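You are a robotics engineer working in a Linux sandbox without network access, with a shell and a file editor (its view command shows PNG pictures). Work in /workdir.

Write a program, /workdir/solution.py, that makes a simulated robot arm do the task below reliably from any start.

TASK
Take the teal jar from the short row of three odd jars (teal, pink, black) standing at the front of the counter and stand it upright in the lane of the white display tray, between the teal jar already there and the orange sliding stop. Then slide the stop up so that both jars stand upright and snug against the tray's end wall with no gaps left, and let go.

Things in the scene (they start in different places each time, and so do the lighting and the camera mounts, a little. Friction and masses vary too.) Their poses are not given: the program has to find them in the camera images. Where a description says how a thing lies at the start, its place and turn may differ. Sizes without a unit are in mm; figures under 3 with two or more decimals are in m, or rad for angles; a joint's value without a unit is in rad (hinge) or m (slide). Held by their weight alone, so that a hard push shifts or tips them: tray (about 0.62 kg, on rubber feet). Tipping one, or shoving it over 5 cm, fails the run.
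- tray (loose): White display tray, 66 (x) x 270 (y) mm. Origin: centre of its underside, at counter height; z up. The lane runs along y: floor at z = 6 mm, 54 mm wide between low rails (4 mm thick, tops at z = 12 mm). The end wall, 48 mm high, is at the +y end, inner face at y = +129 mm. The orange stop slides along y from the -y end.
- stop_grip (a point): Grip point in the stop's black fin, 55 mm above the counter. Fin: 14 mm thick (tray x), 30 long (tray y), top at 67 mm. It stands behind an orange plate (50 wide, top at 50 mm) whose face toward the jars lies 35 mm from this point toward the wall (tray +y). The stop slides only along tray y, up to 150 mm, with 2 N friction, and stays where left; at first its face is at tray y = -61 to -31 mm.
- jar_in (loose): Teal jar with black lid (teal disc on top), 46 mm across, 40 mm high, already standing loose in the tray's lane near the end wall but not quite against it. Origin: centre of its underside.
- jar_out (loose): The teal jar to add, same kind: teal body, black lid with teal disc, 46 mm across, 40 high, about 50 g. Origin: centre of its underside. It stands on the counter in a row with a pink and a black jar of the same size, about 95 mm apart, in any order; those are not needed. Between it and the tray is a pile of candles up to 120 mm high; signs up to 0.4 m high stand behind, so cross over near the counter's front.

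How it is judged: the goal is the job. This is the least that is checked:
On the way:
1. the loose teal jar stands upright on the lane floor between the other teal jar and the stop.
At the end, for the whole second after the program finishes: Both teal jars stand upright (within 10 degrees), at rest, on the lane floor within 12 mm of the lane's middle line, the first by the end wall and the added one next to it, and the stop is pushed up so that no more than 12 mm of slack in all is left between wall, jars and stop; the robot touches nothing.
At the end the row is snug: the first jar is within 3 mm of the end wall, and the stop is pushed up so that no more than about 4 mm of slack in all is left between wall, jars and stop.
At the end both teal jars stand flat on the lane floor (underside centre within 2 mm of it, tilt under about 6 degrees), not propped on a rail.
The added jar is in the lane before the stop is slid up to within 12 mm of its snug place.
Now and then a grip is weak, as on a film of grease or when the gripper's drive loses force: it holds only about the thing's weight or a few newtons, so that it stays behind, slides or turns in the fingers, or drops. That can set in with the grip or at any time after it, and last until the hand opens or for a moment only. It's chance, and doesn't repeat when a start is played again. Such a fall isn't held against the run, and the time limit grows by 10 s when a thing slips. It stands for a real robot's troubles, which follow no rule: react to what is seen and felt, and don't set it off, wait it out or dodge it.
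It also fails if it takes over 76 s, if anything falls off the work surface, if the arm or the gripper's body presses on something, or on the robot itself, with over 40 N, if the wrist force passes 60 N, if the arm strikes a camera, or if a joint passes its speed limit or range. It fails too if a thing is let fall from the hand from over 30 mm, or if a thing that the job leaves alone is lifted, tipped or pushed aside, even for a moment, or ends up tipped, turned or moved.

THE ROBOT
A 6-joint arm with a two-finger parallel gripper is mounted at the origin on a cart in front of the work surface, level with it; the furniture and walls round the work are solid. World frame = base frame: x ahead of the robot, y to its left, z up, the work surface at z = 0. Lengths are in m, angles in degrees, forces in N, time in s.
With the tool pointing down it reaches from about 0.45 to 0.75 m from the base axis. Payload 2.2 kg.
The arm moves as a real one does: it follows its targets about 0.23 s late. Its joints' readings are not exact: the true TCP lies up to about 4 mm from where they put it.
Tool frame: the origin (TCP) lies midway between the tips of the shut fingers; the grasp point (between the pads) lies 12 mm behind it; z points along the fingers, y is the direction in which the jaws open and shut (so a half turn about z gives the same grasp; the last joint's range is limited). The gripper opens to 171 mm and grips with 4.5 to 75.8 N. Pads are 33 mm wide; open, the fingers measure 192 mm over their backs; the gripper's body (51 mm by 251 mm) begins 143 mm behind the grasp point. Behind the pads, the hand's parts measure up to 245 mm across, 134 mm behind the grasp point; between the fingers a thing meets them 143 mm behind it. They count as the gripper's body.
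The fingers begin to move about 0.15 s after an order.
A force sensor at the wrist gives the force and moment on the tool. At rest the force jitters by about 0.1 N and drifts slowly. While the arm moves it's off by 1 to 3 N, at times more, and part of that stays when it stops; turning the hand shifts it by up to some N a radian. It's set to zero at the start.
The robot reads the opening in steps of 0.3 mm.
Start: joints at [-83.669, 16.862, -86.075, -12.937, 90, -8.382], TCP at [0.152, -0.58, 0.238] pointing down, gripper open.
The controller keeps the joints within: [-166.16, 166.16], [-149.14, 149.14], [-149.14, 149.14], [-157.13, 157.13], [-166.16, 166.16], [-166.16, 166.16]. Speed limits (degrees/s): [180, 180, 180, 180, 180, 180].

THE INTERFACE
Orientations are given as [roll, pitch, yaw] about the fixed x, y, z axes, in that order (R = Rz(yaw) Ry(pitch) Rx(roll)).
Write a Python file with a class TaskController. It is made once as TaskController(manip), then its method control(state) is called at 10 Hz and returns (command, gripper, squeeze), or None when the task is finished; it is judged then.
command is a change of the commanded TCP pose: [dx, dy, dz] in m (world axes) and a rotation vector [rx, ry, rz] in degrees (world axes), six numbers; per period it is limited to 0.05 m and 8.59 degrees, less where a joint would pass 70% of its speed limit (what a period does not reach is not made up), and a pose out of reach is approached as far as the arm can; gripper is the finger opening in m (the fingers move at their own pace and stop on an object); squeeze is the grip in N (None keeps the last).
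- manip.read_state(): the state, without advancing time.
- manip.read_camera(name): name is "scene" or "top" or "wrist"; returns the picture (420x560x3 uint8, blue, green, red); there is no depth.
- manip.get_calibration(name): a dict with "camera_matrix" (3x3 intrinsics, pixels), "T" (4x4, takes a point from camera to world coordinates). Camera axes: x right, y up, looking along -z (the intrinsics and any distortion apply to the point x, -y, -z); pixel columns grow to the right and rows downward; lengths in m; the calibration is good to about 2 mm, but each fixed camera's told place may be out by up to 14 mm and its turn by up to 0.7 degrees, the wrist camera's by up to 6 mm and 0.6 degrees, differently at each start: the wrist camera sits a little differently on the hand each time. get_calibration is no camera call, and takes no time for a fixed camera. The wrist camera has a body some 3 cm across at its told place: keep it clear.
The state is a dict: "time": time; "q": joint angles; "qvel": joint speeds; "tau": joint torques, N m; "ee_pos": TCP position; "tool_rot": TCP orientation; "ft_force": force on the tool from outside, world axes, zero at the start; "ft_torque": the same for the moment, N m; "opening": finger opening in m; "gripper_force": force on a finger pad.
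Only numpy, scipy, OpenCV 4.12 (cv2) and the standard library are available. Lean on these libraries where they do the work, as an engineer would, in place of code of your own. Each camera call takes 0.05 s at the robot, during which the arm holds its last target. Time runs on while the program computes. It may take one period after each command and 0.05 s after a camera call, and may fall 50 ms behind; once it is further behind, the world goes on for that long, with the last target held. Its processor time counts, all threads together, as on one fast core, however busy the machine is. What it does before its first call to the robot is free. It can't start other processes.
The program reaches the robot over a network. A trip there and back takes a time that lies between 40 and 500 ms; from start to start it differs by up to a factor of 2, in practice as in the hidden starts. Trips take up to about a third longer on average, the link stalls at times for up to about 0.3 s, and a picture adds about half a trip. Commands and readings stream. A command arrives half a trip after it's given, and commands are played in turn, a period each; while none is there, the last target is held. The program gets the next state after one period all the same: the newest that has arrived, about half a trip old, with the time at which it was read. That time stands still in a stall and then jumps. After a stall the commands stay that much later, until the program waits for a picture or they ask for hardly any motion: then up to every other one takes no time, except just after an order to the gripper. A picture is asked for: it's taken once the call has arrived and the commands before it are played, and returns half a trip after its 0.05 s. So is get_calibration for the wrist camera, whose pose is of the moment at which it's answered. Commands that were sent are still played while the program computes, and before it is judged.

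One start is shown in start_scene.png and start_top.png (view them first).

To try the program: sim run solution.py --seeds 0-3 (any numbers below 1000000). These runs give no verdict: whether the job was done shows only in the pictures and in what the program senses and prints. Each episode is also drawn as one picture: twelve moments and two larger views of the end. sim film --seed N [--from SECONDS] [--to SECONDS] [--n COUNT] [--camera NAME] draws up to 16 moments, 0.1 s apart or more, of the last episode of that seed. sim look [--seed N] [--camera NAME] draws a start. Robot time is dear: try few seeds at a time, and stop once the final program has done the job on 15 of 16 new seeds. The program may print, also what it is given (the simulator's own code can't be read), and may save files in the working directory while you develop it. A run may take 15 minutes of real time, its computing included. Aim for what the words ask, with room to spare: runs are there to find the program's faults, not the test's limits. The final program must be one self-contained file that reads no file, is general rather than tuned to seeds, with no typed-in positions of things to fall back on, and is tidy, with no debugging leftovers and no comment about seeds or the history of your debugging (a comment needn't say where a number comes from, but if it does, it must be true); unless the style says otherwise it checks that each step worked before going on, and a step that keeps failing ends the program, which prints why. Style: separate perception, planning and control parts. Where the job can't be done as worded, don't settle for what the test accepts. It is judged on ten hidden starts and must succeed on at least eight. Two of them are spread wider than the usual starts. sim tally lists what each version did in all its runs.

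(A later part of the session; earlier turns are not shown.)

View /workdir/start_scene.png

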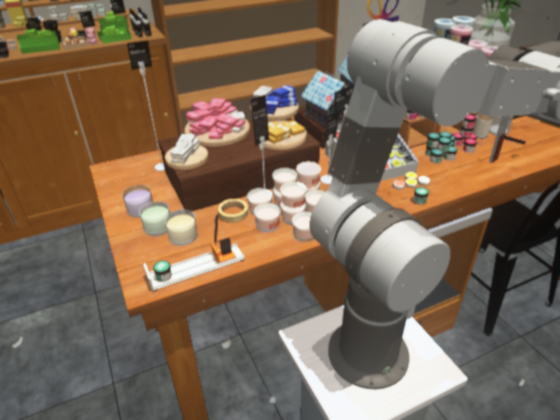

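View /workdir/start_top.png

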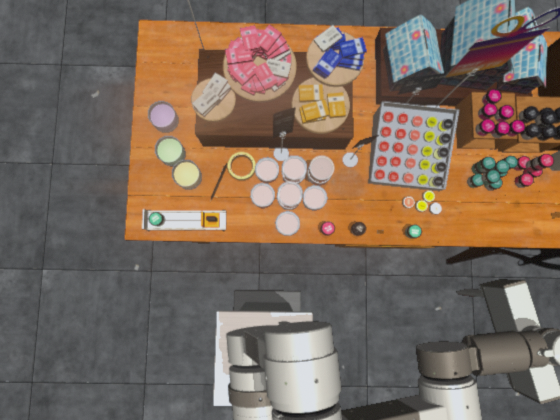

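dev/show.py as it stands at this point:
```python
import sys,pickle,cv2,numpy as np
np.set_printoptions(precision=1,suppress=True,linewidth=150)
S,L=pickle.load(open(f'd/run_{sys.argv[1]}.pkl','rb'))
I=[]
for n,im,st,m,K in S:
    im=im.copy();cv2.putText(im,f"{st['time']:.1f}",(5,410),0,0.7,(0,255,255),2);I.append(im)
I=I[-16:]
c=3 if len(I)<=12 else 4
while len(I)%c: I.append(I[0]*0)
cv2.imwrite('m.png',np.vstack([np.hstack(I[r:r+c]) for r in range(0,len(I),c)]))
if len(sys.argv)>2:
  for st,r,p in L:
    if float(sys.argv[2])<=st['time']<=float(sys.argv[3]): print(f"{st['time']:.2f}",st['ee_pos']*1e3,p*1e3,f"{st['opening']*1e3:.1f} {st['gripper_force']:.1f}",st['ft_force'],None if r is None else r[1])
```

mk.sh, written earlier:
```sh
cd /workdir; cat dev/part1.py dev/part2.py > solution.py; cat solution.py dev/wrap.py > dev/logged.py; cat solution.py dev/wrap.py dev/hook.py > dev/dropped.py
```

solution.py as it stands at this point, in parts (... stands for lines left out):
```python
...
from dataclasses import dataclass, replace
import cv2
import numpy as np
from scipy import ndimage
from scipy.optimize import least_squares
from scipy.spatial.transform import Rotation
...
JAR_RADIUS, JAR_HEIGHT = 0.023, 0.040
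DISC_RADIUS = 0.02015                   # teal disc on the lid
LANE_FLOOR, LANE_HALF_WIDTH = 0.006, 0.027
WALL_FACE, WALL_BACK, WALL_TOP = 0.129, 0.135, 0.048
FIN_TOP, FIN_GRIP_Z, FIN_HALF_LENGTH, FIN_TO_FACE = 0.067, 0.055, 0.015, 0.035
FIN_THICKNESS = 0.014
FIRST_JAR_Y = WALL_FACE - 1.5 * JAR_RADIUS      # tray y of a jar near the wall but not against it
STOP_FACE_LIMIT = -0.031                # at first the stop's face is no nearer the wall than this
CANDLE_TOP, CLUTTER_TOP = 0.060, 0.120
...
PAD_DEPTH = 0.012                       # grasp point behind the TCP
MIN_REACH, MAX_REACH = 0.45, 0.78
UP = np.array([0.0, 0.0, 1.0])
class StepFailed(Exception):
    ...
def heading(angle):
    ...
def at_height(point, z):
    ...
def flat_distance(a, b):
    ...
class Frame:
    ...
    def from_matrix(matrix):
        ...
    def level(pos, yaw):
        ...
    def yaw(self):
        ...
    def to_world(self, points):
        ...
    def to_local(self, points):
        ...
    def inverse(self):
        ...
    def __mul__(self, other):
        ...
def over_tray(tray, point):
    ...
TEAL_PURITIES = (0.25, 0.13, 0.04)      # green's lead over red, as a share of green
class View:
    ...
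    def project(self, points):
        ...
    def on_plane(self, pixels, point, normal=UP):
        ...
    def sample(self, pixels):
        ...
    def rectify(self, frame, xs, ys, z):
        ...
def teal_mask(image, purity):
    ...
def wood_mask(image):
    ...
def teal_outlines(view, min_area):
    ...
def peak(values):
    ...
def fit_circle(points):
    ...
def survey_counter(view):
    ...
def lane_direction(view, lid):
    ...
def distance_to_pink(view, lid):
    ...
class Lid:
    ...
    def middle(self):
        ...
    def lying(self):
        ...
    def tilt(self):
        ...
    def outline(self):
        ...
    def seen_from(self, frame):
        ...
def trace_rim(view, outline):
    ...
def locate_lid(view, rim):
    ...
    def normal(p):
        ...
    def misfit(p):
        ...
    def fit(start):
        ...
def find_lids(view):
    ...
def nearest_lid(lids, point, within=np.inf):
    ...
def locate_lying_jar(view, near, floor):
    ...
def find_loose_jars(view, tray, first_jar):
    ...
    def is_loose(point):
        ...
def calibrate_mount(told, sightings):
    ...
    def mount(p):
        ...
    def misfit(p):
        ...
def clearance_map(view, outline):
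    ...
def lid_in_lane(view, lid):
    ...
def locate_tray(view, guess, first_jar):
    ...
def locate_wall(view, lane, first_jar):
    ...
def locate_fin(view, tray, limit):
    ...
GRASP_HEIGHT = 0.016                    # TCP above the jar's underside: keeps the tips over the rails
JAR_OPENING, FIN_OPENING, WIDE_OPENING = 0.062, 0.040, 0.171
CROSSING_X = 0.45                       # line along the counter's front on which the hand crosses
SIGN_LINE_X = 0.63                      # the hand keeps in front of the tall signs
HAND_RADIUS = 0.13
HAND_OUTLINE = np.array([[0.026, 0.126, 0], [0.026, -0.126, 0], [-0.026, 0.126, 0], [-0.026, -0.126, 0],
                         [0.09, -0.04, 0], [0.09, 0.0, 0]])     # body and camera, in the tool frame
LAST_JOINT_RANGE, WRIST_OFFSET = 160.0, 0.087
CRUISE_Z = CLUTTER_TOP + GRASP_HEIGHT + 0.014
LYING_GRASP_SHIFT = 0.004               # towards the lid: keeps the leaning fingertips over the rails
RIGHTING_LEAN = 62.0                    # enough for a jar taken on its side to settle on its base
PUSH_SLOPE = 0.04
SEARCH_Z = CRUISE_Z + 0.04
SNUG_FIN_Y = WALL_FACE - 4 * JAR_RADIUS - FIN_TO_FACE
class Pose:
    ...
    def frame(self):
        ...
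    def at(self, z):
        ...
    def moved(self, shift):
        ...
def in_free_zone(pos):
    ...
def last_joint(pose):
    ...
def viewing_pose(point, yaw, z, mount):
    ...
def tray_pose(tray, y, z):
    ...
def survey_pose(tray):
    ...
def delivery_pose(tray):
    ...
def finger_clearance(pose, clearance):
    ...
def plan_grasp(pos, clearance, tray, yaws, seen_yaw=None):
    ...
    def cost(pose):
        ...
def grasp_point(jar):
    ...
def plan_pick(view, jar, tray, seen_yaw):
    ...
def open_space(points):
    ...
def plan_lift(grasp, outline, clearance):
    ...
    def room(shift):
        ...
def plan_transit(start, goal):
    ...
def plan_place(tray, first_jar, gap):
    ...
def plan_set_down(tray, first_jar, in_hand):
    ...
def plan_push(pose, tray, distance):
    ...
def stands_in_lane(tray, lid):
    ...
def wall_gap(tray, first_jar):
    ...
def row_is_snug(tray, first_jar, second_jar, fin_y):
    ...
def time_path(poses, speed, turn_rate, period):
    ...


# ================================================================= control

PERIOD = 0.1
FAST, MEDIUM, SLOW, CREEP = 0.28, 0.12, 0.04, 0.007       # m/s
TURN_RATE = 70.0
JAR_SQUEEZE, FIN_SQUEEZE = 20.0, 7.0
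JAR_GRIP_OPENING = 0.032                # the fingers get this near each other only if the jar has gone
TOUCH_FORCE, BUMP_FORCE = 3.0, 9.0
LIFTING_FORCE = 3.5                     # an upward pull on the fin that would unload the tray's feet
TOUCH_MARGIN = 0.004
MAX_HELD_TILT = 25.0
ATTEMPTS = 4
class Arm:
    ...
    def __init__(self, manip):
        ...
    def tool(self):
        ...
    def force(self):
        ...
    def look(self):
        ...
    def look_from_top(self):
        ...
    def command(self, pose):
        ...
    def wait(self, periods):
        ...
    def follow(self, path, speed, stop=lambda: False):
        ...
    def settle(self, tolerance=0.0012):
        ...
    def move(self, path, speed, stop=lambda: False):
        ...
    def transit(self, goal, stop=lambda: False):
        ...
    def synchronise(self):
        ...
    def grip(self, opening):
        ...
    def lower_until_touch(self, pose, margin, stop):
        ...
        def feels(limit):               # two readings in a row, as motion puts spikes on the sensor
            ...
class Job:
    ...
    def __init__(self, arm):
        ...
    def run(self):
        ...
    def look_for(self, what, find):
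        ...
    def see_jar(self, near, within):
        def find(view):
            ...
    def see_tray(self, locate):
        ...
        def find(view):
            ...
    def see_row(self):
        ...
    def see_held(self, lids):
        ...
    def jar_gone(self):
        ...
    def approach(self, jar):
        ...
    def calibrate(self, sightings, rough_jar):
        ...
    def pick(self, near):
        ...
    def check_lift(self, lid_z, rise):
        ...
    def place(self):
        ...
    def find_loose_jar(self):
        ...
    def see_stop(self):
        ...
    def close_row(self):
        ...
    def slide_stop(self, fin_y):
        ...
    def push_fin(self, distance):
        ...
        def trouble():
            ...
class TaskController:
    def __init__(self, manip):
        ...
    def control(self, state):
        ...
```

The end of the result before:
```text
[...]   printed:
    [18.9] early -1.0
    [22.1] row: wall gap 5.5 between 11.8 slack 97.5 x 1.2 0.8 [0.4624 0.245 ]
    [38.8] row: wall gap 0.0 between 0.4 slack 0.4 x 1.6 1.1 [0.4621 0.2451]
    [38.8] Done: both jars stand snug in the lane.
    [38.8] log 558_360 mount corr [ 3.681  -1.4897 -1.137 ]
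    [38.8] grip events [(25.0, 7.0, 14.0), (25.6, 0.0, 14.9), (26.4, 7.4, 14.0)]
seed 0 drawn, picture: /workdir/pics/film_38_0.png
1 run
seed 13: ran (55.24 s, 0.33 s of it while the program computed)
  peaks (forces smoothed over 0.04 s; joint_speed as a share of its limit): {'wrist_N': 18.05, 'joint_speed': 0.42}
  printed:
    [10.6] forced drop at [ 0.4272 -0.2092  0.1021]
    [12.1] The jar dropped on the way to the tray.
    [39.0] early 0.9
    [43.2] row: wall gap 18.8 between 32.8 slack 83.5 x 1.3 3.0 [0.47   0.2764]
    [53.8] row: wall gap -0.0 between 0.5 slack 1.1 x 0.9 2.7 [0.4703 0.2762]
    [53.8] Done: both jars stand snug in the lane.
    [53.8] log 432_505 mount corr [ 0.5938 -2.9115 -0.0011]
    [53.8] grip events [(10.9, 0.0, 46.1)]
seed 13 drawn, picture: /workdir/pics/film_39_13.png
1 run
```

```bash
cd /workdir; python3 dev/show.py 561_395 34.2 41 | awk 'NR%2==0'; echo; python3 dev/show.py 561_373 24.8 38 | awk 'NR%3==0'
```

```text
34.30 [448.7 143.3  45. ] [448.6 143.2  45. ] 27.1 0.0 [0.1 0.  0.3] 0.0
34.50 [448.5 143.5  44.8] [449.2 146.1  43.9] 14.0 7.0 [-1.5  0.3  1.6] 0.0
34.70 [448.5 143.5  44.8] [450.7 153.9  43.6] 14.0 7.0 [-1.9 -0.1  2.2] 0.0
34.73 [448.5 143.5  44.8] [452.2 161.7  43.2] 14.0 7.0 [-2.5 -0.6  3.8] 0.0
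35.08 [449.8 149.7  44.2] [453.7 169.5  42.9] 14.0 7.0 [-7.3 -0.4 12.8] 0.0
35.31 [450.9 155.1  43.9] [455.2 177.3  42.6] 14.0 7.0 [-7.7 -1.  12.7] 0.0
35.50 [452.2 162.1  43.6] [456.8 185.1  42.3] 14.0 7.0 [-7.9 -0.3 12.3] 0.0
35.70 [453.6 169.8  43.2] [458.3 192.9  42. ] 14.0 7.0 [-7.6 -0.4 12.5] 0.0
35.90 [455.1 177.7  42.9] [459.8 200.7  41.7] 14.0 7.0 [-7.4 -0.4 13. ] 0.0
36.10 [456.6 185.6  42.5] [461.3 208.5  41.3] 14.0 7.0 [-8.  -1.4 12.6] 0.0
36.31 [458.1 193.7  42.1] [462.9 216.3  41. ] 14.0 7.0 [-7.6 -0.4 12.4] 0.0
36.51 [459.6 201.6  41.8] [463.6 220.2  40.9] 14.0 7.0 [-7.7 -0.4 12.3] 0.0
36.70 [461.  209.1  41.4] [463.6 220.2  40.9] 14.0 7.0 [-7.7 -1.3 12.6] 0.0
36.90 [462.4 216.9  41.1] [463.6 220.2  40.9] 14.0 7.0 [-7.7 -0.7 12.1] 0.0
37.10 [463.1 220.6  41. ] [463.6 220.2  40.9] 14.0 7.0 [-7.6 -0.4 12.7] 0.0
37.31 [463.3 221.4  41. ] [463.6 220.2  40.9] 14.0 7.0 [-7.7 -0.5 12.9] 0.0
37.50 [463.3 221.5  41. ] [463.6 220.2  40.9] 14.0 7.0 [-7.8 -0.5 12.8] 0.0
37.70 [463.3 221.5  41. ] [463.6 220.2  40.9] 14.0 7.0 [-7.7 -0.5 12.7] 0.0
37.91 [463.3 221.5  41. ] [463.6 220.2  40.9] 14.0 7.0 [-7.8 -0.5 12.8] 0.0
38.11 [463.3 221.5  41. ] [463.6 220.2  40.9] 14.0 7.0 [-7.8 -0.5 12.8] 0.0
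38.31 [463.3 221.5  41. ] [463.6 220.2  40.9] 14.0 7.0 [-7.7 -0.5 12.7] 0.0
38.51 [463.3 221.5  41. ] [463.6 220.2  40.9] 14.0 7.0 [-7.7 -0.4 12.9] 0.0
38.71 [463.3 221.5  41. ] [463.8 220.9  40.8] 14.0 7.0 [-7.8 -0.5 12.9] 0.0
39.08 [463.3 221.5  41. ] [464.  222.2  40.8] 14.0 7.0 [-7.8 -0.7 12.8] 0.0
39.28 [463.5 222.4  40.9] [464.3 223.6  40.7] 14.0 7.0 [-7.8 -0.4 13.4] 0.0
39.43 [463.7 223.3  40.9] [464.5 224.9  40.7] 14.0 7.0 [-8.1 -0.3 13.5] 0.0
39.68 [463.9 224.8  40.8] [464.7 225.6  40.6] 14.0 7.0 [-7.8 -0.5 12.7] 0.0
39.88 [464.1 225.8  40.6] [464.7 225.6  40.6] 14.0 7.0 [-7.7 -1.5 12.1] 0.04
40.28 [464.3 226.   40.4] [464.7 225.6  40.6] 14.0 7.0 [-7.2 -2.3 11.6] 0.04
40.48 [463.7 225.9  39.6] [464.7 225.6  40.6] 28.7 0.0 [-0.2  0.5 -0. ] 0.04
40.68 [464.2 225.8  39.8] [464.7 225.6  46.3] 39.6 0.0 [0.1 0.2 0.3] 0.04
40.89 [464.1 225.7  40. ] [464.7 225.6  69.1] 40.0 0.0 [0.1 0.1 0.1] 0.04

25.02 [448.5 143.4  44.8] [449.9 149.9  43.7] 14.0 7.0 [-1.2  0.1  1.2] 0.0
25.32 [449.3 146.6  44.5] [452.2 161.7  43.2] 14.0 7.0 [-7.5 -1.1 12.7] 0.017
25.61 [450.7 156.5  42.9] [454.5 173.4  42.8] 16.8 0.0 [-0.1  0.6  0. ] 0.017
25.92 [453.5 167.7  42.6] [456.8 185.1  42.3] 17.1 1.1 [-1.  -1.9  1.7] 0.0
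26.20 [455.7 179.3  42.3] [459.  196.8  41.8] 16.2 1.1 [-1.2 -1.8  1.4] 0.0
26.51 [457.8 192.2  41.9] [461.3 208.5  41.3] 14.0 7.6 [-5.3 -1.2  7.6] 0.0
26.81 [460.5 204.5  41.9] [463.6 220.2  40.9] 14.0 7.5 [-5.9 -0.8  9.7] 0.0
27.11 [462.9 216.9  41.8] [463.6 220.2  40.9] 14.0 7.7 [-8.1 -0.5 13.5] 0.0
27.41 [463.9 222.2  41.8] [463.6 220.2  40.9] 14.0 8.0 [-8.5 -0.3 14.4] 0.0
27.71 [464.  222.7  41.8] [463.6 220.2  40.9] 14.0 8.0 [-8.6 -0.4 14.3] 0.0
28.02 [464.  222.7  41.8] [463.6 220.2  40.9] 14.0 8.0 [-8.6 -0.4 14.3] 0.0
28.31 [464.  222.7  41.8] [463.6 220.2  40.9] 14.0 8.0 [-8.6 -0.5 14.3] 0.0
28.59 [464.  222.7  41.8] [463.6 220.2  40.9] 14.0 8.0 [-8.8 -0.5 14.4] 0.0
28.92 [464.  222.7  41.8] [463.7 220.8  40.8] 14.0 8.0 [-8.6 -0.4 14.3] 0.0
29.44 [464.  223.   41.8] [464.1 222.8  40.8] 14.0 8.0 [-8.6 -0.5 14.5] 0.0
29.73 [464.4 224.7  41.8] [464.5 224.8  40.7] 14.0 8.1 [-9.  -0.3 15.1] 0.0
30.03 [464.8 226.8  41.7] [464.9 226.8  40.6] 14.0 8.2 [-9.5 -0.1 15.5] 0.0
30.33 [465.2 228.9  41.7] [464.9 226.8  40.6] 14.0 8.4 [-9.6 -0.4 16. ] 0.0
30.63 [465.3 229.6  41.7] [464.9 226.8  40.6] 14.0 8.4 [-9.   0.1 15.3] 0.0
30.94 [465.3 229.7  41.7] [464.9 226.8  40.6] 14.0 8.3 [-9.3 -0.2 15.6] 0.0
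31.23 [465.3 229.7  41.7] [464.9 226.8  40.6] 14.0 8.3 [-9.2 -0.1 15.6] 0.0
31.53 [465.3 229.7  41.7] [464.9 226.8  40.6] 14.0 8.3 [-9.3 -0.1 15.6] 0.0
31.83 [465.3 229.7  41.7] [464.9 226.8  40.6] 14.0 8.3 [-9.2 -0.1 15.7] 0.0
32.33 [465.3 229.7  41.7] [465.2 228.1  40.5] 14.0 8.3 [-9.1 -0.2 15.6] 0.0
32.63 [465.5 230.5  41.7] [465.5 230.   40.5] 14.0 8.3 [-9.3 -0.3 16. ] 0.0
32.92 [465.8 232.3  41.7] [465.9 231.9  40.4] 14.0 8.3 [-9.6  0.1 16.4] 0.0
33.23 [466.4 234.   41.7] [466.1 233.2  40.3] 14.0 8.4 [-8.9 -0.3 15.7] 0.0
33.52 [466.7 235.8  41.6] [466.1 233.2  40.3] 14.0 8.4 [-9.  -0.4 16.1] 0.0
33.83 [466.8 236.1  41.6] [466.1 233.2  40.3] 14.0 8.4 [-9.  -0.4 16.1] 0.0
34.13 [466.8 236.1  41.6] [466.1 233.2  40.3] 14.0 8.4 [-9.1 -0.5 16.2] 0.0
34.42 [466.8 236.1  41.6] [466.1 233.2  40.3] 14.0 8.4 [-9.1 -0.4 16.2] 0.0
34.73 [466.8 236.1  41.6] [466.1 233.2  40.3] 14.0 8.4 [-9.1 -0.5 16.1] 0.0
35.02 [466.8 236.1  41.6] [466.3 233.8  40.3] 14.0 8.4 [-9.1 -0.5 16.1] 0.0
35.58 [466.8 236.4  41.6] [466.6 235.5  40.2] 14.0 8.4 [-9.2 -0.3 16.1] 0.0
35.88 [467.1 237.8  41.5] [466.7 236.1  40.2] 14.0 8.3 [-8.8 -0.3 15.9] 0.0
36.17 [467.3 238.   41.2] [466.7 236.1  40.2] 14.0 9.3 [-8.3 -2.4 14.8] 0.0
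36.49 [467.3 238.   41.2] [466.7 236.1  40.2] 14.0 9.2 [-9.3 -2.8 16.1] 0.0
36.79 [467.3 238.   41.2] [466.7 236.1  40.2] 14.0 9.2 [-9.3 -2.8 16.2] 0.0
37.08 [467.3 238.   41.2] [466.7 236.1  40.2] 14.0 9.2 [-9.2 -2.8 16.1] 0.0
37.37 [467.3 238.   41.2] [466.7 236.1  40.2] 14.0 9.2 [-9.3 -2.8 16.1] 0.0
37.89 [467.3 238.   41.2] [466.7 236.1  40.2] 14.0 9.2 [-9.4 -2.7 16.1] 0.04
```

```bash
cd /workdir; sed -i 's/JAR_SQUEEZE, FIN_SQUEEZE = 20.0, 7.0/JAR_SQUEEZE, FIN_SQUEEZE = 20.0, 5.0/' dev/part2.py; sh dev/mk.sh; sed -n '362,680p' solution.py; awk 'length>120{print FNR}' solution.py
```

```text
    other = ~wood & (cv2.dilate(jar, np.ones((5, 5), np.uint8)) == 0)
    pale = other & (view.image.min(2) > 0.45 * np.median(view.image[..., 2][wood]))
    masks = replace(view, image=np.dstack([~other, pale, wood]).astype(np.float32))
    ground = masks.rectify(frame, offsets, offsets, 0.0) > 0.5
    rims = masks.rectify(frame, offsets, offsets, CANDLE_TOP)[..., 1] > 0.5      # candles flare at the top
    free = ground[..., 0] & ~rims
    free[:np.argmax(ground[..., 2].mean(1) > 0.3) + 4] = True                     # air before the counter's edge
    free = cv2.morphologyEx(free.astype(np.uint8), cv2.MORPH_CLOSE, np.ones((5, 5), np.uint8))
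    distance = (ndimage.distance_transform_edt(free) - ndimage.distance_transform_edt(1 - free)) * step
    return lambda points: ndimage.map_coordinates(
        distance, (frame.to_local(points)[:, :2].T + span) / step, order=1, mode="nearest")


# ---- the tray in the wrist camera

def lid_in_lane(view, lid):
    """The centre of a lid that is known to be at the height of a jar standing in the lane."""
    return view.on_plane(view.project(lid.centre), (LANE_FLOOR + JAR_HEIGHT) * UP)


def locate_tray(view, guess, first_jar):
    """Tray frame from the lane's dark centre line and the end wall behind the first jar, or None."""
    step = 0.0005
    frame = Frame(at_height(first_jar, 0), guess.rot)
    xs, ys = np.arange(-0.03, 0.03, step), np.arange(-0.19, -0.02, 0.002)
    colours = view.rectify(frame, xs, ys, LANE_FLOOR)
    light = np.log(ndimage.gaussian_filter1d(colours.min(2), 1.0, axis=0) + 5)
    whitish = colours.min(2) > 0.55 * colours.max(2)
    ridge = np.minimum(np.roll(light, 6, 0), np.roll(light, -6, 0)) - light
    ridge = np.clip(ridge, 0, 1) * (whitish & np.roll(whitish, 6, 0) & np.roll(whitish, -6, 0))
    # Vote for the straight line with the most ridge on it, then fit it to the ridge's middles.
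    offsets, slopes = np.meshgrid(np.arange(-0.008, 0.008, step), np.arange(-0.11, 0.11, 0.004))
    lines = np.rint((offsets.reshape(-1, 1) + slopes.reshape(-1, 1) * ys - xs[0]) / step).astype(int)
    columns = np.arange(len(ys))
    line = lines[np.minimum(ridge, 0.4)[lines, columns].sum(1).argmax()]
    window = np.clip(line[:, None] + np.arange(-5, 6), 0, len(xs) - 1)
    weights = ridge[window, columns[:, None]]
    seen = weights[:, 5] > 0.2
    if seen.sum() < 10:
        return None
    found = (weights * xs[window]).sum(1)[seen] / weights.sum(1)[seen]
    offset, slope = least_squares(
        lambda p: np.r_[(p[0] + p[1] * ys[seen] - found) / 0.0004, p[1] / 0.02], [found.mean(), 0.0],
        loss="soft_l1").x
    lane = Frame.level(frame.to_world([offset, 0, 0]), frame.yaw - np.degrees(np.arctan(slope)))
    return locate_wall(view, lane, first_jar)


def locate_wall(view, lane, first_jar):
    """Tray frame, from a frame on the lane's centre line and the end wall's far top edge."""
    step = 0.00025
    ys = lane.to_local(first_jar)[1] + np.arange(JAR_RADIUS, JAR_RADIUS + 0.06, step)
    white = np.median(view.rectify(lane, np.linspace(-0.024, 0.024, 17), ys, WALL_TOP).min(2), axis=0)
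    fall = -ndimage.gaussian_filter1d(white, 3.0, order=1)
    before = np.roll(ndimage.minimum_filter1d(white, 9), 10)
    after = np.roll(ndimage.maximum_filter1d(white, 13), -12)
    is_edge = (before > 1.3 * after + 5) & (before > 0.4 * white.max()) & (fall == ndimage.maximum_filter1d(fall, 13))
    edges = np.flatnonzero(is_edge[16:-20]) + 16
    return Frame(lane.to_world([0, ys[edges[-1]] - WALL_BACK, 0]), lane.rot) if len(edges) else None


def locate_fin(view, tray, limit):
    """Tray y of the stop's grip point; limit is the tray y at which the jars begin.

    It comes from the foot of the orange plate or, if a jar hides that, from the black fin's far top edge.
    """
    step = 0.0005
    ys = np.arange(-WALL_BACK, limit - 0.012, step)
    b, _, r = np.median(view.rectify(tray, np.linspace(-0.012, 0.012, 13), ys, LANE_FLOOR), axis=0).T
    orange = np.flatnonzero(ndimage.binary_opening(r > 2 * b + 15, np.ones(8)))
    if len(orange) and orange[-1] < len(ys) - 10 and ys[orange[-1]] > -WALL_BACK + FIN_TO_FACE + FIN_HALF_LENGTH:
        return ys[orange[-1]] - FIN_TO_FACE
    colours = view.rectify(tray, np.linspace(-0.004, 0.004, 7), ys, FIN_TOP)
    bright = np.median(colours.max(2), axis=0)
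    fin = np.roll(ndimage.maximum_filter1d(bright, 37), -22)
    behind = np.roll(ndimage.minimum_filter1d(bright, 7), 7)
    contrast = (np.log(behind + 10) - np.log(fin + 10))[10:-41]
    if contrast.max() < 0.5:
        return None
    near = contrast.argmax() + 10 + np.arange(-6, 7)
    edge = near[0] + peak(-ndimage.gaussian_filter1d(bright, 1.5, order=1)[near])
    return ys[0] + edge * step + FIN_HALF_LENGTH


# ================================================================ planning

GRASP_HEIGHT = 0.016                    # TCP above the jar's underside: keeps the tips over the rails
JAR_OPENING, FIN_OPENING, WIDE_OPENING = 0.062, 0.040, 0.171
CROSSING_X = 0.45                       # line along the counter's front on which the hand crosses
SIGN_LINE_X = 0.63                      # the hand keeps in front of the tall signs
HAND_RADIUS = 0.13
HAND_OUTLINE = np.array([[0.026, 0.126, 0], [0.026, -0.126, 0], [-0.026, 0.126, 0], [-0.026, -0.126, 0],
                         [0.09, -0.04, 0], [0.09, 0.0, 0]])     # body and camera, in the tool frame
LAST_JOINT_RANGE, WRIST_OFFSET = 160.0, 0.087
CRUISE_Z = CLUTTER_TOP + GRASP_HEIGHT + 0.014
LYING_GRASP_SHIFT = 0.004               # towards the lid: keeps the leaning fingertips over the rails
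RIGHTING_LEAN = 62.0                    # enough for a jar taken on its side to settle on its base
PUSH_SLOPE = 0.04
SEARCH_Z = CRUISE_Z + 0.04
SNUG_FIN_Y = WALL_FACE - 4 * JAR_RADIUS - FIN_TO_FACE


@dataclass(frozen=True)
class Pose:
    """A tool pose. yaw is not wrapped, so it also says which way the last joint is wound."""
    pos: np.ndarray
    yaw: float
    lean: float = 0.0                   # turn about the jaw axis, away from pointing down

    @property
    def frame(self):
        return Frame(self.pos, Rotation.from_euler("yxz", [self.lean, 180, self.yaw], degrees=True))

    def at(self, z):
        return replace(self, pos=at_height(self.pos, z))

    def moved(self, shift):
        return replace(self, pos=self.pos + shift)


def in_free_zone(pos):
    """The nearest place within reach where the hand can turn clear of the signs."""
    x = min(pos[0], SIGN_LINE_X - HAND_RADIUS)
    return np.array([max(x, np.sqrt(max(MIN_REACH ** 2 - pos[1] ** 2, 0))), pos[1], pos[2]])


def last_joint(pose):
    x, y, _ = pose.pos
    return np.degrees(np.arctan2(y, x) - np.arcsin(WRIST_OFFSET / np.hypot(x, y))) - pose.yaw


def viewing_pose(point, yaw, z, mount):
    """The pose that puts the wrist camera as nearly over a point as is safe."""
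    offset = Pose(np.zeros(3), yaw).frame.to_world(mount.pos)
    return Pose(in_free_zone(at_height(point - offset, z)), yaw)


def tray_pose(tray, y, z):
    """Over the lane, jaws across it, camera on the side of the end wall."""
    return Pose(tray.to_world([0, y, z]), tray.yaw + 90)


def survey_pose(tray):
    """From here the wrist camera sees the whole lane."""
    return tray_pose(tray, -0.02, CRUISE_Z)


def delivery_pose(tray):
    """Over the lane's gap, with the first jar, the wall and some centre line in view past the held jar."""
    return tray_pose(tray, 0.01, 0.105)


def finger_clearance(pose, clearance):
    """Least distance from the open fingers to other things."""
    x, y = np.meshgrid(np.linspace(-0.018, 0.018, 7), JAR_OPENING / 2 + np.linspace(0, 0.013, 4))
    finger = np.c_[x.ravel(), y.ravel(), np.zeros(x.size)]
    return clearance(pose.frame.to_world(np.vstack([finger, -finger]))).min()


def plan_grasp(pos, clearance, tray, yaws, seen_yaw=None):
    """The grasp from above with room for the fingers and the least turning afterwards.

    A yaw well away from seen_yaw is preferred: two such views calibrate the wrist camera.
    """
    def cost(pose):
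        room = finger_clearance(pose, clearance)
        overreach = max(pose.frame.to_world(HAND_OUTLINE)[:, 0].max() - SIGN_LINE_X, 0)
        hidden = max(-clearance(pose.frame.to_world([[0.035, -0.01, 0]]))[0], 0)    # in the camera's way
        same_side = 0 if seen_yaw is None else max(60 - abs(pose.yaw - seen_yaw), 0)
        return (-min(room, 0.014) - 2 * min(room, 0.005) + 2 * overreach + 0.5 * hidden
                + 3e-5 * abs(pose.yaw - tray.yaw - 90) + 1e-4 * same_side)

    poses = [pose for pose in (Pose(pos, yaw) for yaw in yaws) if abs(last_joint(pose)) < LAST_JOINT_RANGE]
    best = min(poses, key=cost)
    if finger_clearance(best, clearance) < -0.004:
        raise StepFailed("there is no room for the fingers round the jar")
    return best


def grasp_point(jar):
    """Where the TCP goes to take a jar from above."""
    if jar.lying:
        return jar.middle + LYING_GRASP_SHIFT * jar.normal - PAD_DEPTH * UP
    return jar.middle + (GRASP_HEIGHT - JAR_HEIGHT / 2) * UP


def plan_pick(view, jar, tray, seen_yaw):
    """Grasp pose and first lift for a jar on the counter, the tray or a candle."""
    on_tray, on_candle = over_tray(tray, jar.middle), jar.middle[2] > CANDLE_TOP
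    clearance = open_space if on_tray or on_candle else clearance_map(view, jar.outline)
    if jar.lying:                       # lid towards the camera, so that leaning back raises both
        axis = np.degrees(np.arctan2(jar.normal[1], jar.normal[0]))
        yaws = [axis + skew + turn for skew in (0, -6, 6, -12, 12, -18, 18) for turn in (360, 0, -360)]
        yaws = [yaw for yaw in yaws if abs(last_joint(Pose(jar.middle, yaw))) < LAST_JOINT_RANGE][:1]
    elif on_tray:
        yaws = [tray.yaw - 90, tray.yaw + 90]
    elif on_candle:
        yaws = [-180.0, 0.0, 180.0]
    else:
        yaws = np.arange(-220.0, 200.0, 4)
    grasp = plan_grasp(grasp_point(jar), clearance, tray, yaws, seen_yaw)
    return grasp, plan_lift(grasp, jar.outline, clearance)


def open_space(points):
    return np.ones(len(points))


def plan_lift(grasp, outline, clearance):
    """The first small lift, edging away from whatever stands closest to the jar."""
    def room(shift):
        return min(clearance(outline + shift).min(), finger_clearance(grasp.moved(shift), clearance) + 0.006, 0.008)

    return max([np.zeros(3)] + [0.004 * heading(a) for a in range(0, 360, 20)], key=room) + 0.015 * UP


def plan_transit(start, goal):
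    """Waypoints over the clutter: turn only in the free zone, cross near the counter's front."""
    z = max(CRUISE_Z, goal.pos[2])
    first, last = in_free_zone(at_height(start.pos, z)), in_free_zone(at_height(goal.pos, z))
    points = [first, last]
    if flat_distance(first, last) > 0.2:
        points[1:1] = [in_free_zone([CROSSING_X, first[1] + share * (last[1] - first[1]), z])
                       for share in (0.2, 0.5, 0.8)]
    run = np.r_[0, np.cumsum(np.linalg.norm(np.diff(points, axis=0), axis=1) + 1e-6)]
    path = [Pose(p, start.yaw + s * (goal.yaw - start.yaw)) for p, s in zip(points, run / run[-1])]
    return path + [goal.at(z), goal]


def plan_place(tray, first_jar, gap):
    """Where the added jar's underside goes: in the gap, a little short of the first jar."""
    far = tray.to_local(first_jar)[1] - 2 * JAR_RADIUS
    near = STOP_FACE_LIMIT + JAR_RADIUS
    if far < near + 0.004:
        raise StepFailed("there is no room in the lane between the first jar and the stop")
    return tray.to_world([0, max(far - gap, (far + near) / 2), first_jar[2] - JAR_HEIGHT])


def plan_set_down(tray, first_jar, in_hand):
    """The pose that puts a jar, given in the tool frame, with its lowest edge on its spot."""
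    on_side = abs(in_hand.normal[2]) < 0.7
    pose = Pose(np.zeros(3), tray.yaw + 90, RIGHTING_LEAN if on_side else 0.0)
    jar = in_hand.seen_from(pose.frame.inverse())
    underside = at_height(jar.middle, jar.outline[:, 2].min())
    return pose.moved(plan_place(tray, first_jar, 0.028 if on_side else 0.014) - underside)


def plan_push(pose, tray, distance):
    """Along the lane and a little downward: the light grip slides down the fin, pressing the tray on its feet."""
    return pose.moved(distance * (heading(tray.yaw + 90) - PUSH_SLOPE * UP))


def stands_in_lane(tray, lid):
    x, y, z = tray.to_local(lid.centre)
    return (abs(x) < LANE_HALF_WIDTH - JAR_RADIUS + 0.003 and STOP_FACE_LIMIT - 0.02 < y < WALL_FACE
            and abs(z - LANE_FLOOR - JAR_HEIGHT) < 0.009 and lid.tilt < 6)


def wall_gap(tray, first_jar):
    return WALL_FACE - tray.to_local(first_jar)[1] - JAR_RADIUS


def row_is_snug(tray, first_jar, second_jar, fin_y):
    between = flat_distance(first_jar, second_jar) - 2 * JAR_RADIUS
    return wall_gap(tray, first_jar) < 0.0012 and between < 0.0015 and SNUG_FIN_Y - fin_y < 0.0025


def time_path(poses, speed, turn_rate, period):
    """Poses one period apart along a path, with the starts, corners and stops eased."""
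    knots = np.array([[*p.pos, p.yaw, p.lean] for p in poses])
    steps = np.diff(knots, axis=0)
    durations = np.maximum(np.linalg.norm(steps[:, :3], axis=1) / speed,
                           (abs(steps[:, 3]) + 2 * abs(steps[:, 4])) / turn_rate)
    times = np.r_[0, np.cumsum(durations + 1e-9)]
    ease = int(np.clip(round(speed / 0.06), 1, 5))
    clock = np.linspace(0, times[-1], int(np.ceil(times[-1] / period)) + 1)
    clock = np.pad(clock, ease - 1, mode="edge")
    columns = [np.convolve(np.interp(clock, times, k), np.ones(ease) / ease, "valid") for k in knots.T]
    return [Pose(row[:3], row[3], row[4]) for row in np.transpose(columns)[1:]]


# ================================================================= control

PERIOD = 0.1
FAST, MEDIUM, SLOW, CREEP = 0.28, 0.12, 0.04, 0.007       # m/s
TURN_RATE = 70.0
JAR_SQUEEZE, FIN_SQUEEZE = 20.0, 5.0
JAR_GRIP_OPENING = 0.032                # the fingers get this near each other only if the jar has gone
TOUCH_FORCE, BUMP_FORCE = 3.0, 9.0
LIFTING_FORCE = 3.5                     # an upward pull on the fin that would unload the tray's feet
TOUCH_MARGIN = 0.004
MAX_HELD_TILT = 25.0
ATTEMPTS = 4


class Arm:
    """Motion, gripper and camera primitives. The generators yield one command a period."""

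    def __init__(self, manip):
        self.manip = manip
        self.state = manip.read_state()
        self.target = Pose(np.array(self.state["ee_pos"]), float(self.state["tool_rot"][2]))
        self.opening, self.squeeze = WIDE_OPENING, JAR_SQUEEZE
        calibration = manip.get_calibration("wrist")
        self.matrix = np.array(calibration["camera_matrix"])
        self.mount = self.tool.inverse() * Frame.from_matrix(np.array(calibration["T"]))

    @property
    def tool(self):
        return Frame(np.array(self.state["ee_pos"]),
                     Rotation.from_euler("xyz", self.state["tool_rot"], degrees=True))

    @property
    def force(self):
        return np.array(self.state["ft_force"])

    def look(self):
        image = self.manip.read_camera("wrist").astype(np.float32)
        self.state = self.manip.read_state()
```

```bash
cd /workdir; md5sum solution.py; sim run solution.py --seeds 500-503; sim run solution.py --seeds 504-507
```

```text
4d52622ea1b0e4a30c396c15f04030c4  solution.py
seed 500: ran (40.16 s)
  peaks (forces smoothed over 0.04 s; joint_speed as a share of its limit): {'wrist_N': 12.03, 'joint_speed': 0.38}
  printed:
    Done: both jars stand snug in the lane.
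seed 501: ran (32.94 s, 0.05 s of it while the program computed)
  peaks (forces smoothed over 0.04 s; joint_speed as a share of its limit): {'wrist_N': 14.38, 'joint_speed': 0.38}
  printed:
    Done: both jars stand snug in the lane.
seed 502: ran (35.61 s)
  peaks (forces smoothed over 0.04 s; joint_speed as a share of its limit): {'wrist_N': 14.12, 'joint_speed': 0.39}
  printed:
    Done: both jars stand snug in the lane.
seed 503: ran (36.09 s, 0.05 s of it while the program computed)
  peaks (forces smoothed over 0.04 s; joint_speed as a share of its limit): {'wrist_N': 12.35, 'joint_speed': 0.36}
  printed:
    Done: both jars stand snug in the lane.
seed 500 drawn, picture: /workdir/pics/film_43_500.png
seed 501 drawn, picture: /workdir/pics/film_43_501.png
seed 502 drawn, picture: /workdir/pics/film_43_502.png
seed 503 drawn, picture: /workdir/pics/film_43_503.png
4 run
seed 504: ran (41.34 s)
  peaks (forces smoothed over 0.04 s; joint_speed as a share of its limit): {'wrist_N': 14.36, 'joint_speed': 0.38}
  printed:
    Done: both jars stand snug in the lane.
seed 505: ran (32.47 s, 0.07 s of it while the program computed)
  peaks (forces smoothed over 0.04 s; joint_speed as a share of its limit): {'wrist_N': 14.64, 'joint_speed': 0.39}
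  printed:
    Done: both jars stand snug in the lane.
seed 506: ran (35.38 s, 0.05 s of it while the program computed)
  peaks (forces smoothed over 0.04 s; joint_speed as a share of its limit): {'wrist_N': 25.07, 'joint_speed': 0.39}
  printed:
    Done: both jars stand snug in the lane.
seed 507: ran (35.02 s)
  peaks (forces smoothed over 0.04 s; joint_speed as a share of its limit): {'wrist_N': 15.43, 'joint_speed': 0.37}
  printed:
    Done: both jars stand snug in the lane.
seed 504 drawn, picture: /workdir/pics/film_47_504.png
seed 505 drawn, picture: /workdir/pics/film_47_505.png
seed 506 drawn, picture: /workdir/pics/film_47_506.png
seed 507 drawn, picture: /workdir/pics/film_47_507.png
4 run
```

```bash
cd /workdir; sim run solution.py --seeds 508-511; sim run solution.py --seeds 512-515; sim tally; python3 - <<'E'
import cv2,glob,numpy as np
T=[];U=[]
for s in range(500,516):
    im=cv2.imread(sorted(glob.glob(f'pics/film_*_{s}.png'))[-1])
    a=cv2.resize(im[685:965,230:410],None,fx=1.4,fy=1.4,interpolation=cv2.INTER_CUBIC); cv2.putText(a,str(s),(3,20),0,0.7,(0,255,255),2); T.append(a)
    U.append(im[790:960,720:1140])
cv2.imwrite('end1.png',np.vstack([np.hstack(T[:8]),np.hstack(T[8:])]))
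cv2.imwrite('end2.png',np.vstack([np.hstack(U[i:i+4]) for i in range(0,16,4)]))
E
```

View /workdir/end1.png

View /workdir/end2.png

```text
seed 508: ran (36.21 s)
  peaks (forces smoothed over 0.04 s; joint_speed as a share of its limit): {'wrist_N': 12.97, 'joint_speed': 0.39}
  printed:
    Done: both jars stand snug in the lane.
seed 509: ran (34.98 s, 0.06 s of it while the program computed)
  peaks (forces smoothed over 0.04 s; joint_speed as a share of its limit): {'wrist_N': 11.84, 'joint_speed': 0.39}
  printed:
    Done: both jars stand snug in the lane.
seed 510: ran (37.95 s, 0.08 s of it while the program computed)
  peaks (forces smoothed over 0.04 s; joint_speed as a share of its limit): {'wrist_N': 10.65, 'joint_speed': 0.35}
  printed:
    Done: both jars stand snug in the lane.
seed 511: ran (34.03 s, 0.06 s of it while the program computed)
  peaks (forces smoothed over 0.04 s; joint_speed as a share of its limit): {'wrist_N': 13.56, 'joint_speed': 0.38}
  printed:
    Done: both jars stand snug in the lane.
seed 508 drawn, picture: /workdir/pics/film_51_508.png
seed 509 drawn, picture: /workdir/pics/film_51_509.png
seed 510 drawn, picture: /workdir/pics/film_51_510.png
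seed 511 drawn, picture: /workdir/pics/film_51_511.png
4 run
seed 512: ran (34.04 s)
  peaks (forces smoothed over 0.04 s; joint_speed as a share of its limit): {'wrist_N': 12.29, 'joint_speed': 0.38}
  printed:
    Done: both jars stand snug in the lane.
seed 513: ran (34.25 s, 0.06 s of it while the program computed)
  peaks (forces smoothed over 0.04 s; joint_speed as a share of its limit): {'wrist_N': 12.92, 'joint_speed': 0.39}
  printed:
    Done: both jars stand snug in the lane.
seed 514: ran (43.68 s, 0.12 s of it while the program computed)
  peaks (forces smoothed over 0.04 s; joint_speed as a share of its limit): {'wrist_N': 16.21, 'joint_speed': 0.39}
  printed:
    The jar did not come up in a firm grip.
    Done: both jars stand snug in the lane.
seed 515: ran (33.67 s, 0.11 s of it while the program computed)
  peaks (forces smoothed over 0.04 s; joint_speed as a share of its limit): {'wrist_N': 15.46, 'joint_speed': 0.39}
  printed:
    Done: both jars stand snug in the lane.
seed 512 drawn, picture: /workdir/pics/film_55_512.png
seed 513 drawn, picture: /workdir/pics/film_55_513.png
seed 514 drawn, picture: /workdir/pics/film_55_514.png
seed 515 drawn, picture: /workdir/pics/film_55_515.png
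4 run
version 1, dev/probe0.py: 1 runs, on seeds 0; peak wrist force 1 N, highest fall 0 mm, largest shift of a thing to be left alone 0 mm
version 2, dev/probe1.py: 1 runs, on seeds 0; peak wrist force 2 N, highest fall 0 mm, largest shift of a thing to be left alone 0 mm
version 3, dev/logged.py: 7 runs, on seeds 0,4,7,20,23,28,39; peak wrist force 20 N, highest fall 0 mm, largest shift of a thing to be left alone 0 mm
version 4, dev/logged.py: 8 runs, on seeds 4,10-15,39; peak wrist force 21 N, highest fall 0 mm, largest shift of a thing to be left alone 0 mm
version 5, dev/dropped.py: 6 runs, on seeds 0,11-12,14,20,28; peak wrist force 2 N, highest fall 852 mm, largest shift of a thing to be left alone 0 mm
version 6, dev/dropped.py: 2 runs, on seeds 12,14; peak wrist force 9 N, highest fall 108 mm, largest shift of a thing to be left alone 0 mm
version 7, dev/logged.py: 6 runs, on seeds 41,45,64,66,68,71; peak wrist force 17 N, highest fall 0 mm, largest shift of a thing to be left alone 0 mm
version 8, dev/dropped.py: 4 runs, on seeds 11,13-15; peak wrist force 39 N, highest fall 108 mm, largest shift of a thing to be left alone 0 mm
version 9, dev/logged.py: 1 runs, on seeds 11; peak wrist force 16 N, highest fall 0 mm, largest shift of a thing to be left alone 0 mm
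version 10, dev/dropped.py: 3 runs, on seeds 0,11,13; peak wrist force 22 N, highest fall 33 mm, largest shift of a thing to be left alone 0 mm
version 11, solution.py as it stands: 16 runs, on seeds 500-515; peak wrist force 25 N, highest fall 2 mm, largest shift of a thing to be left alone 0 mm
```

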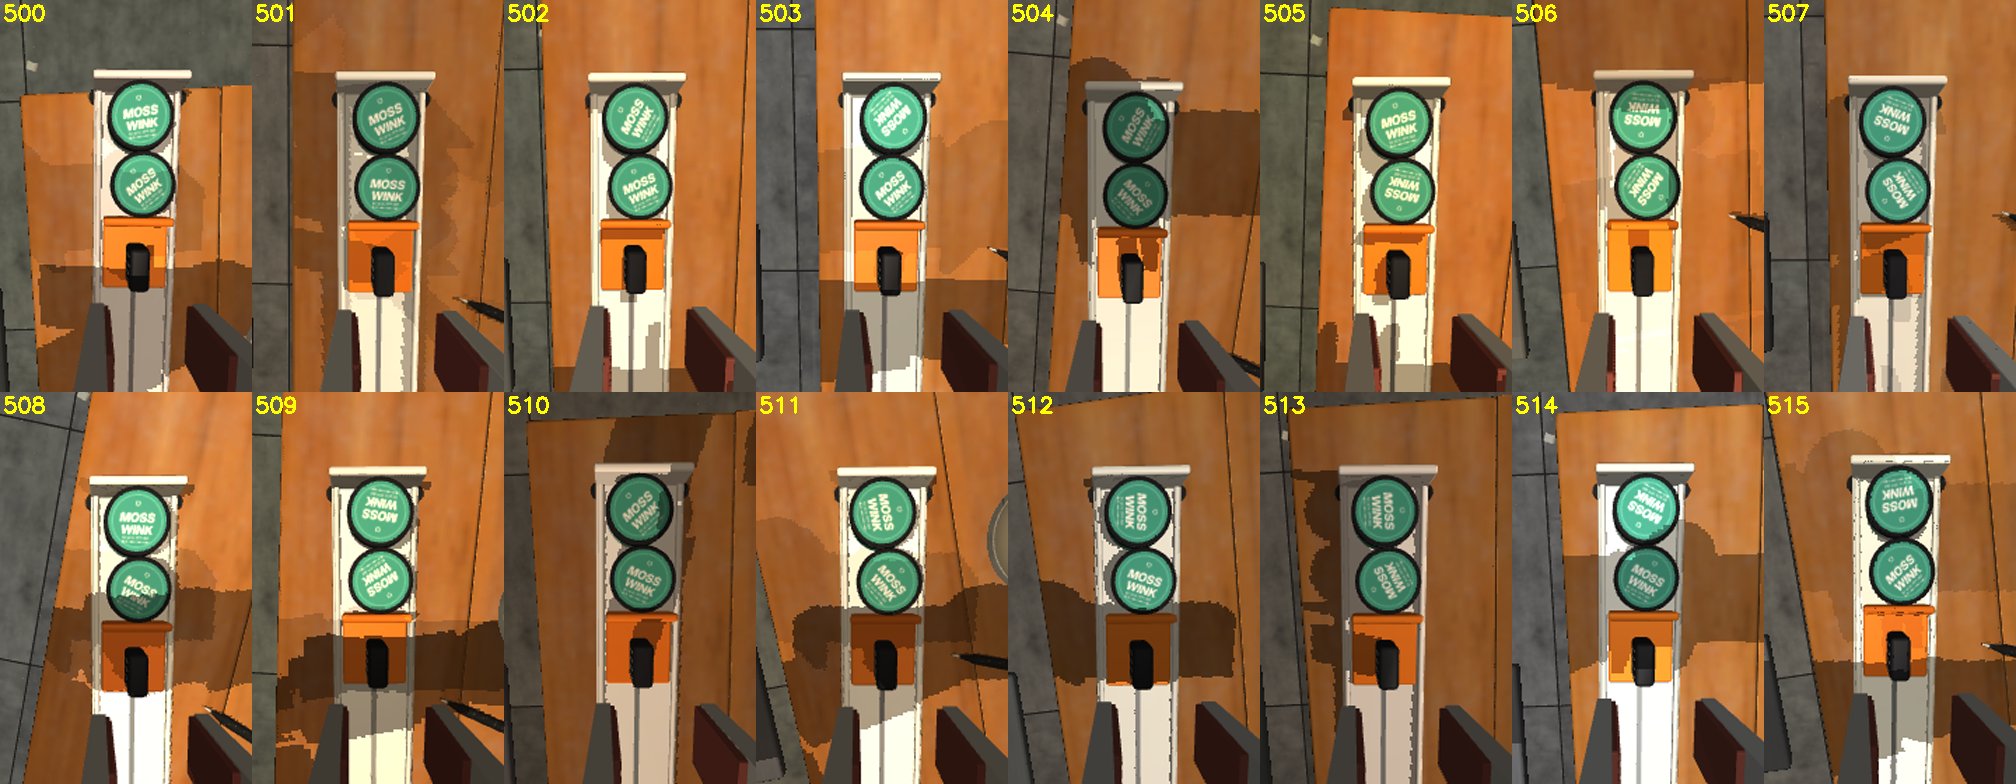

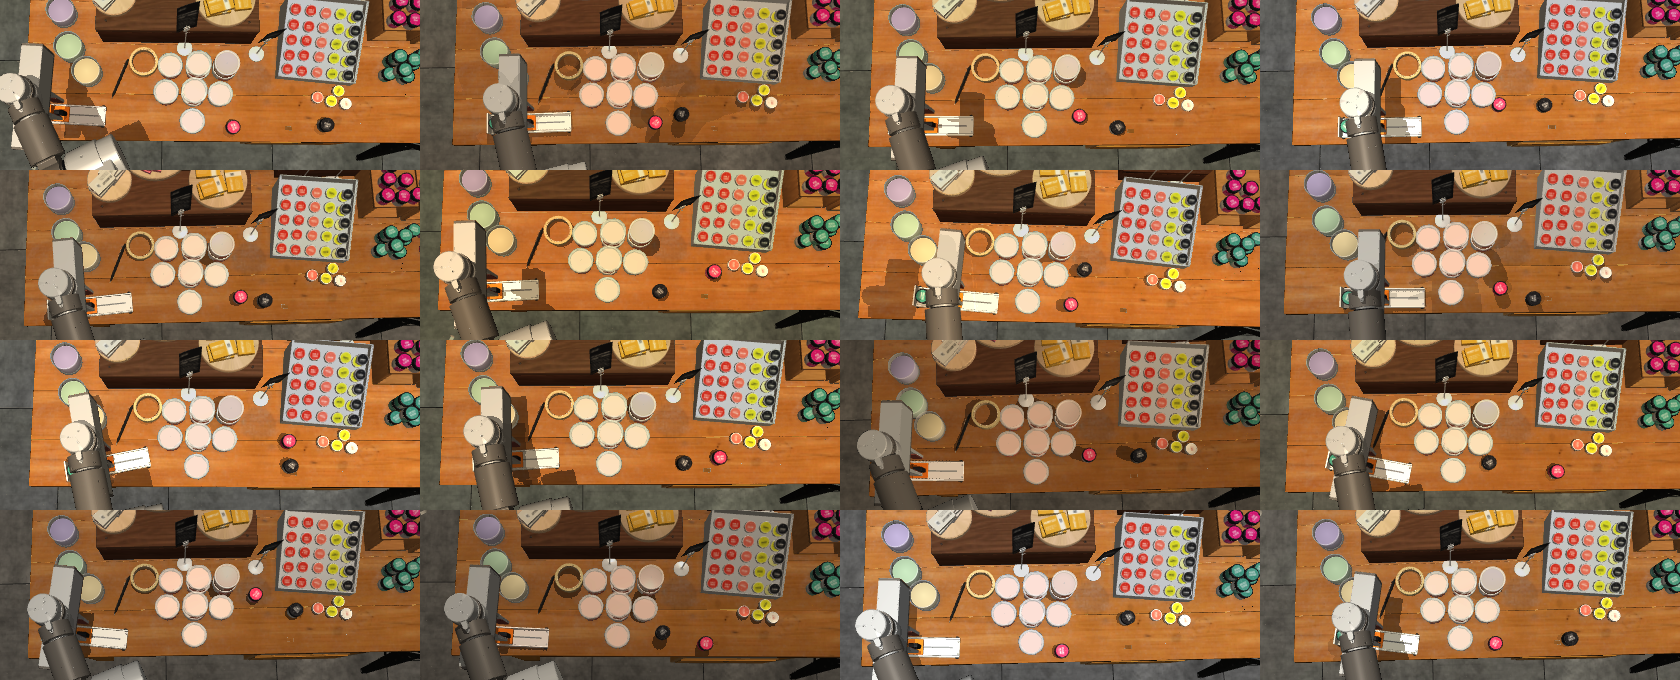

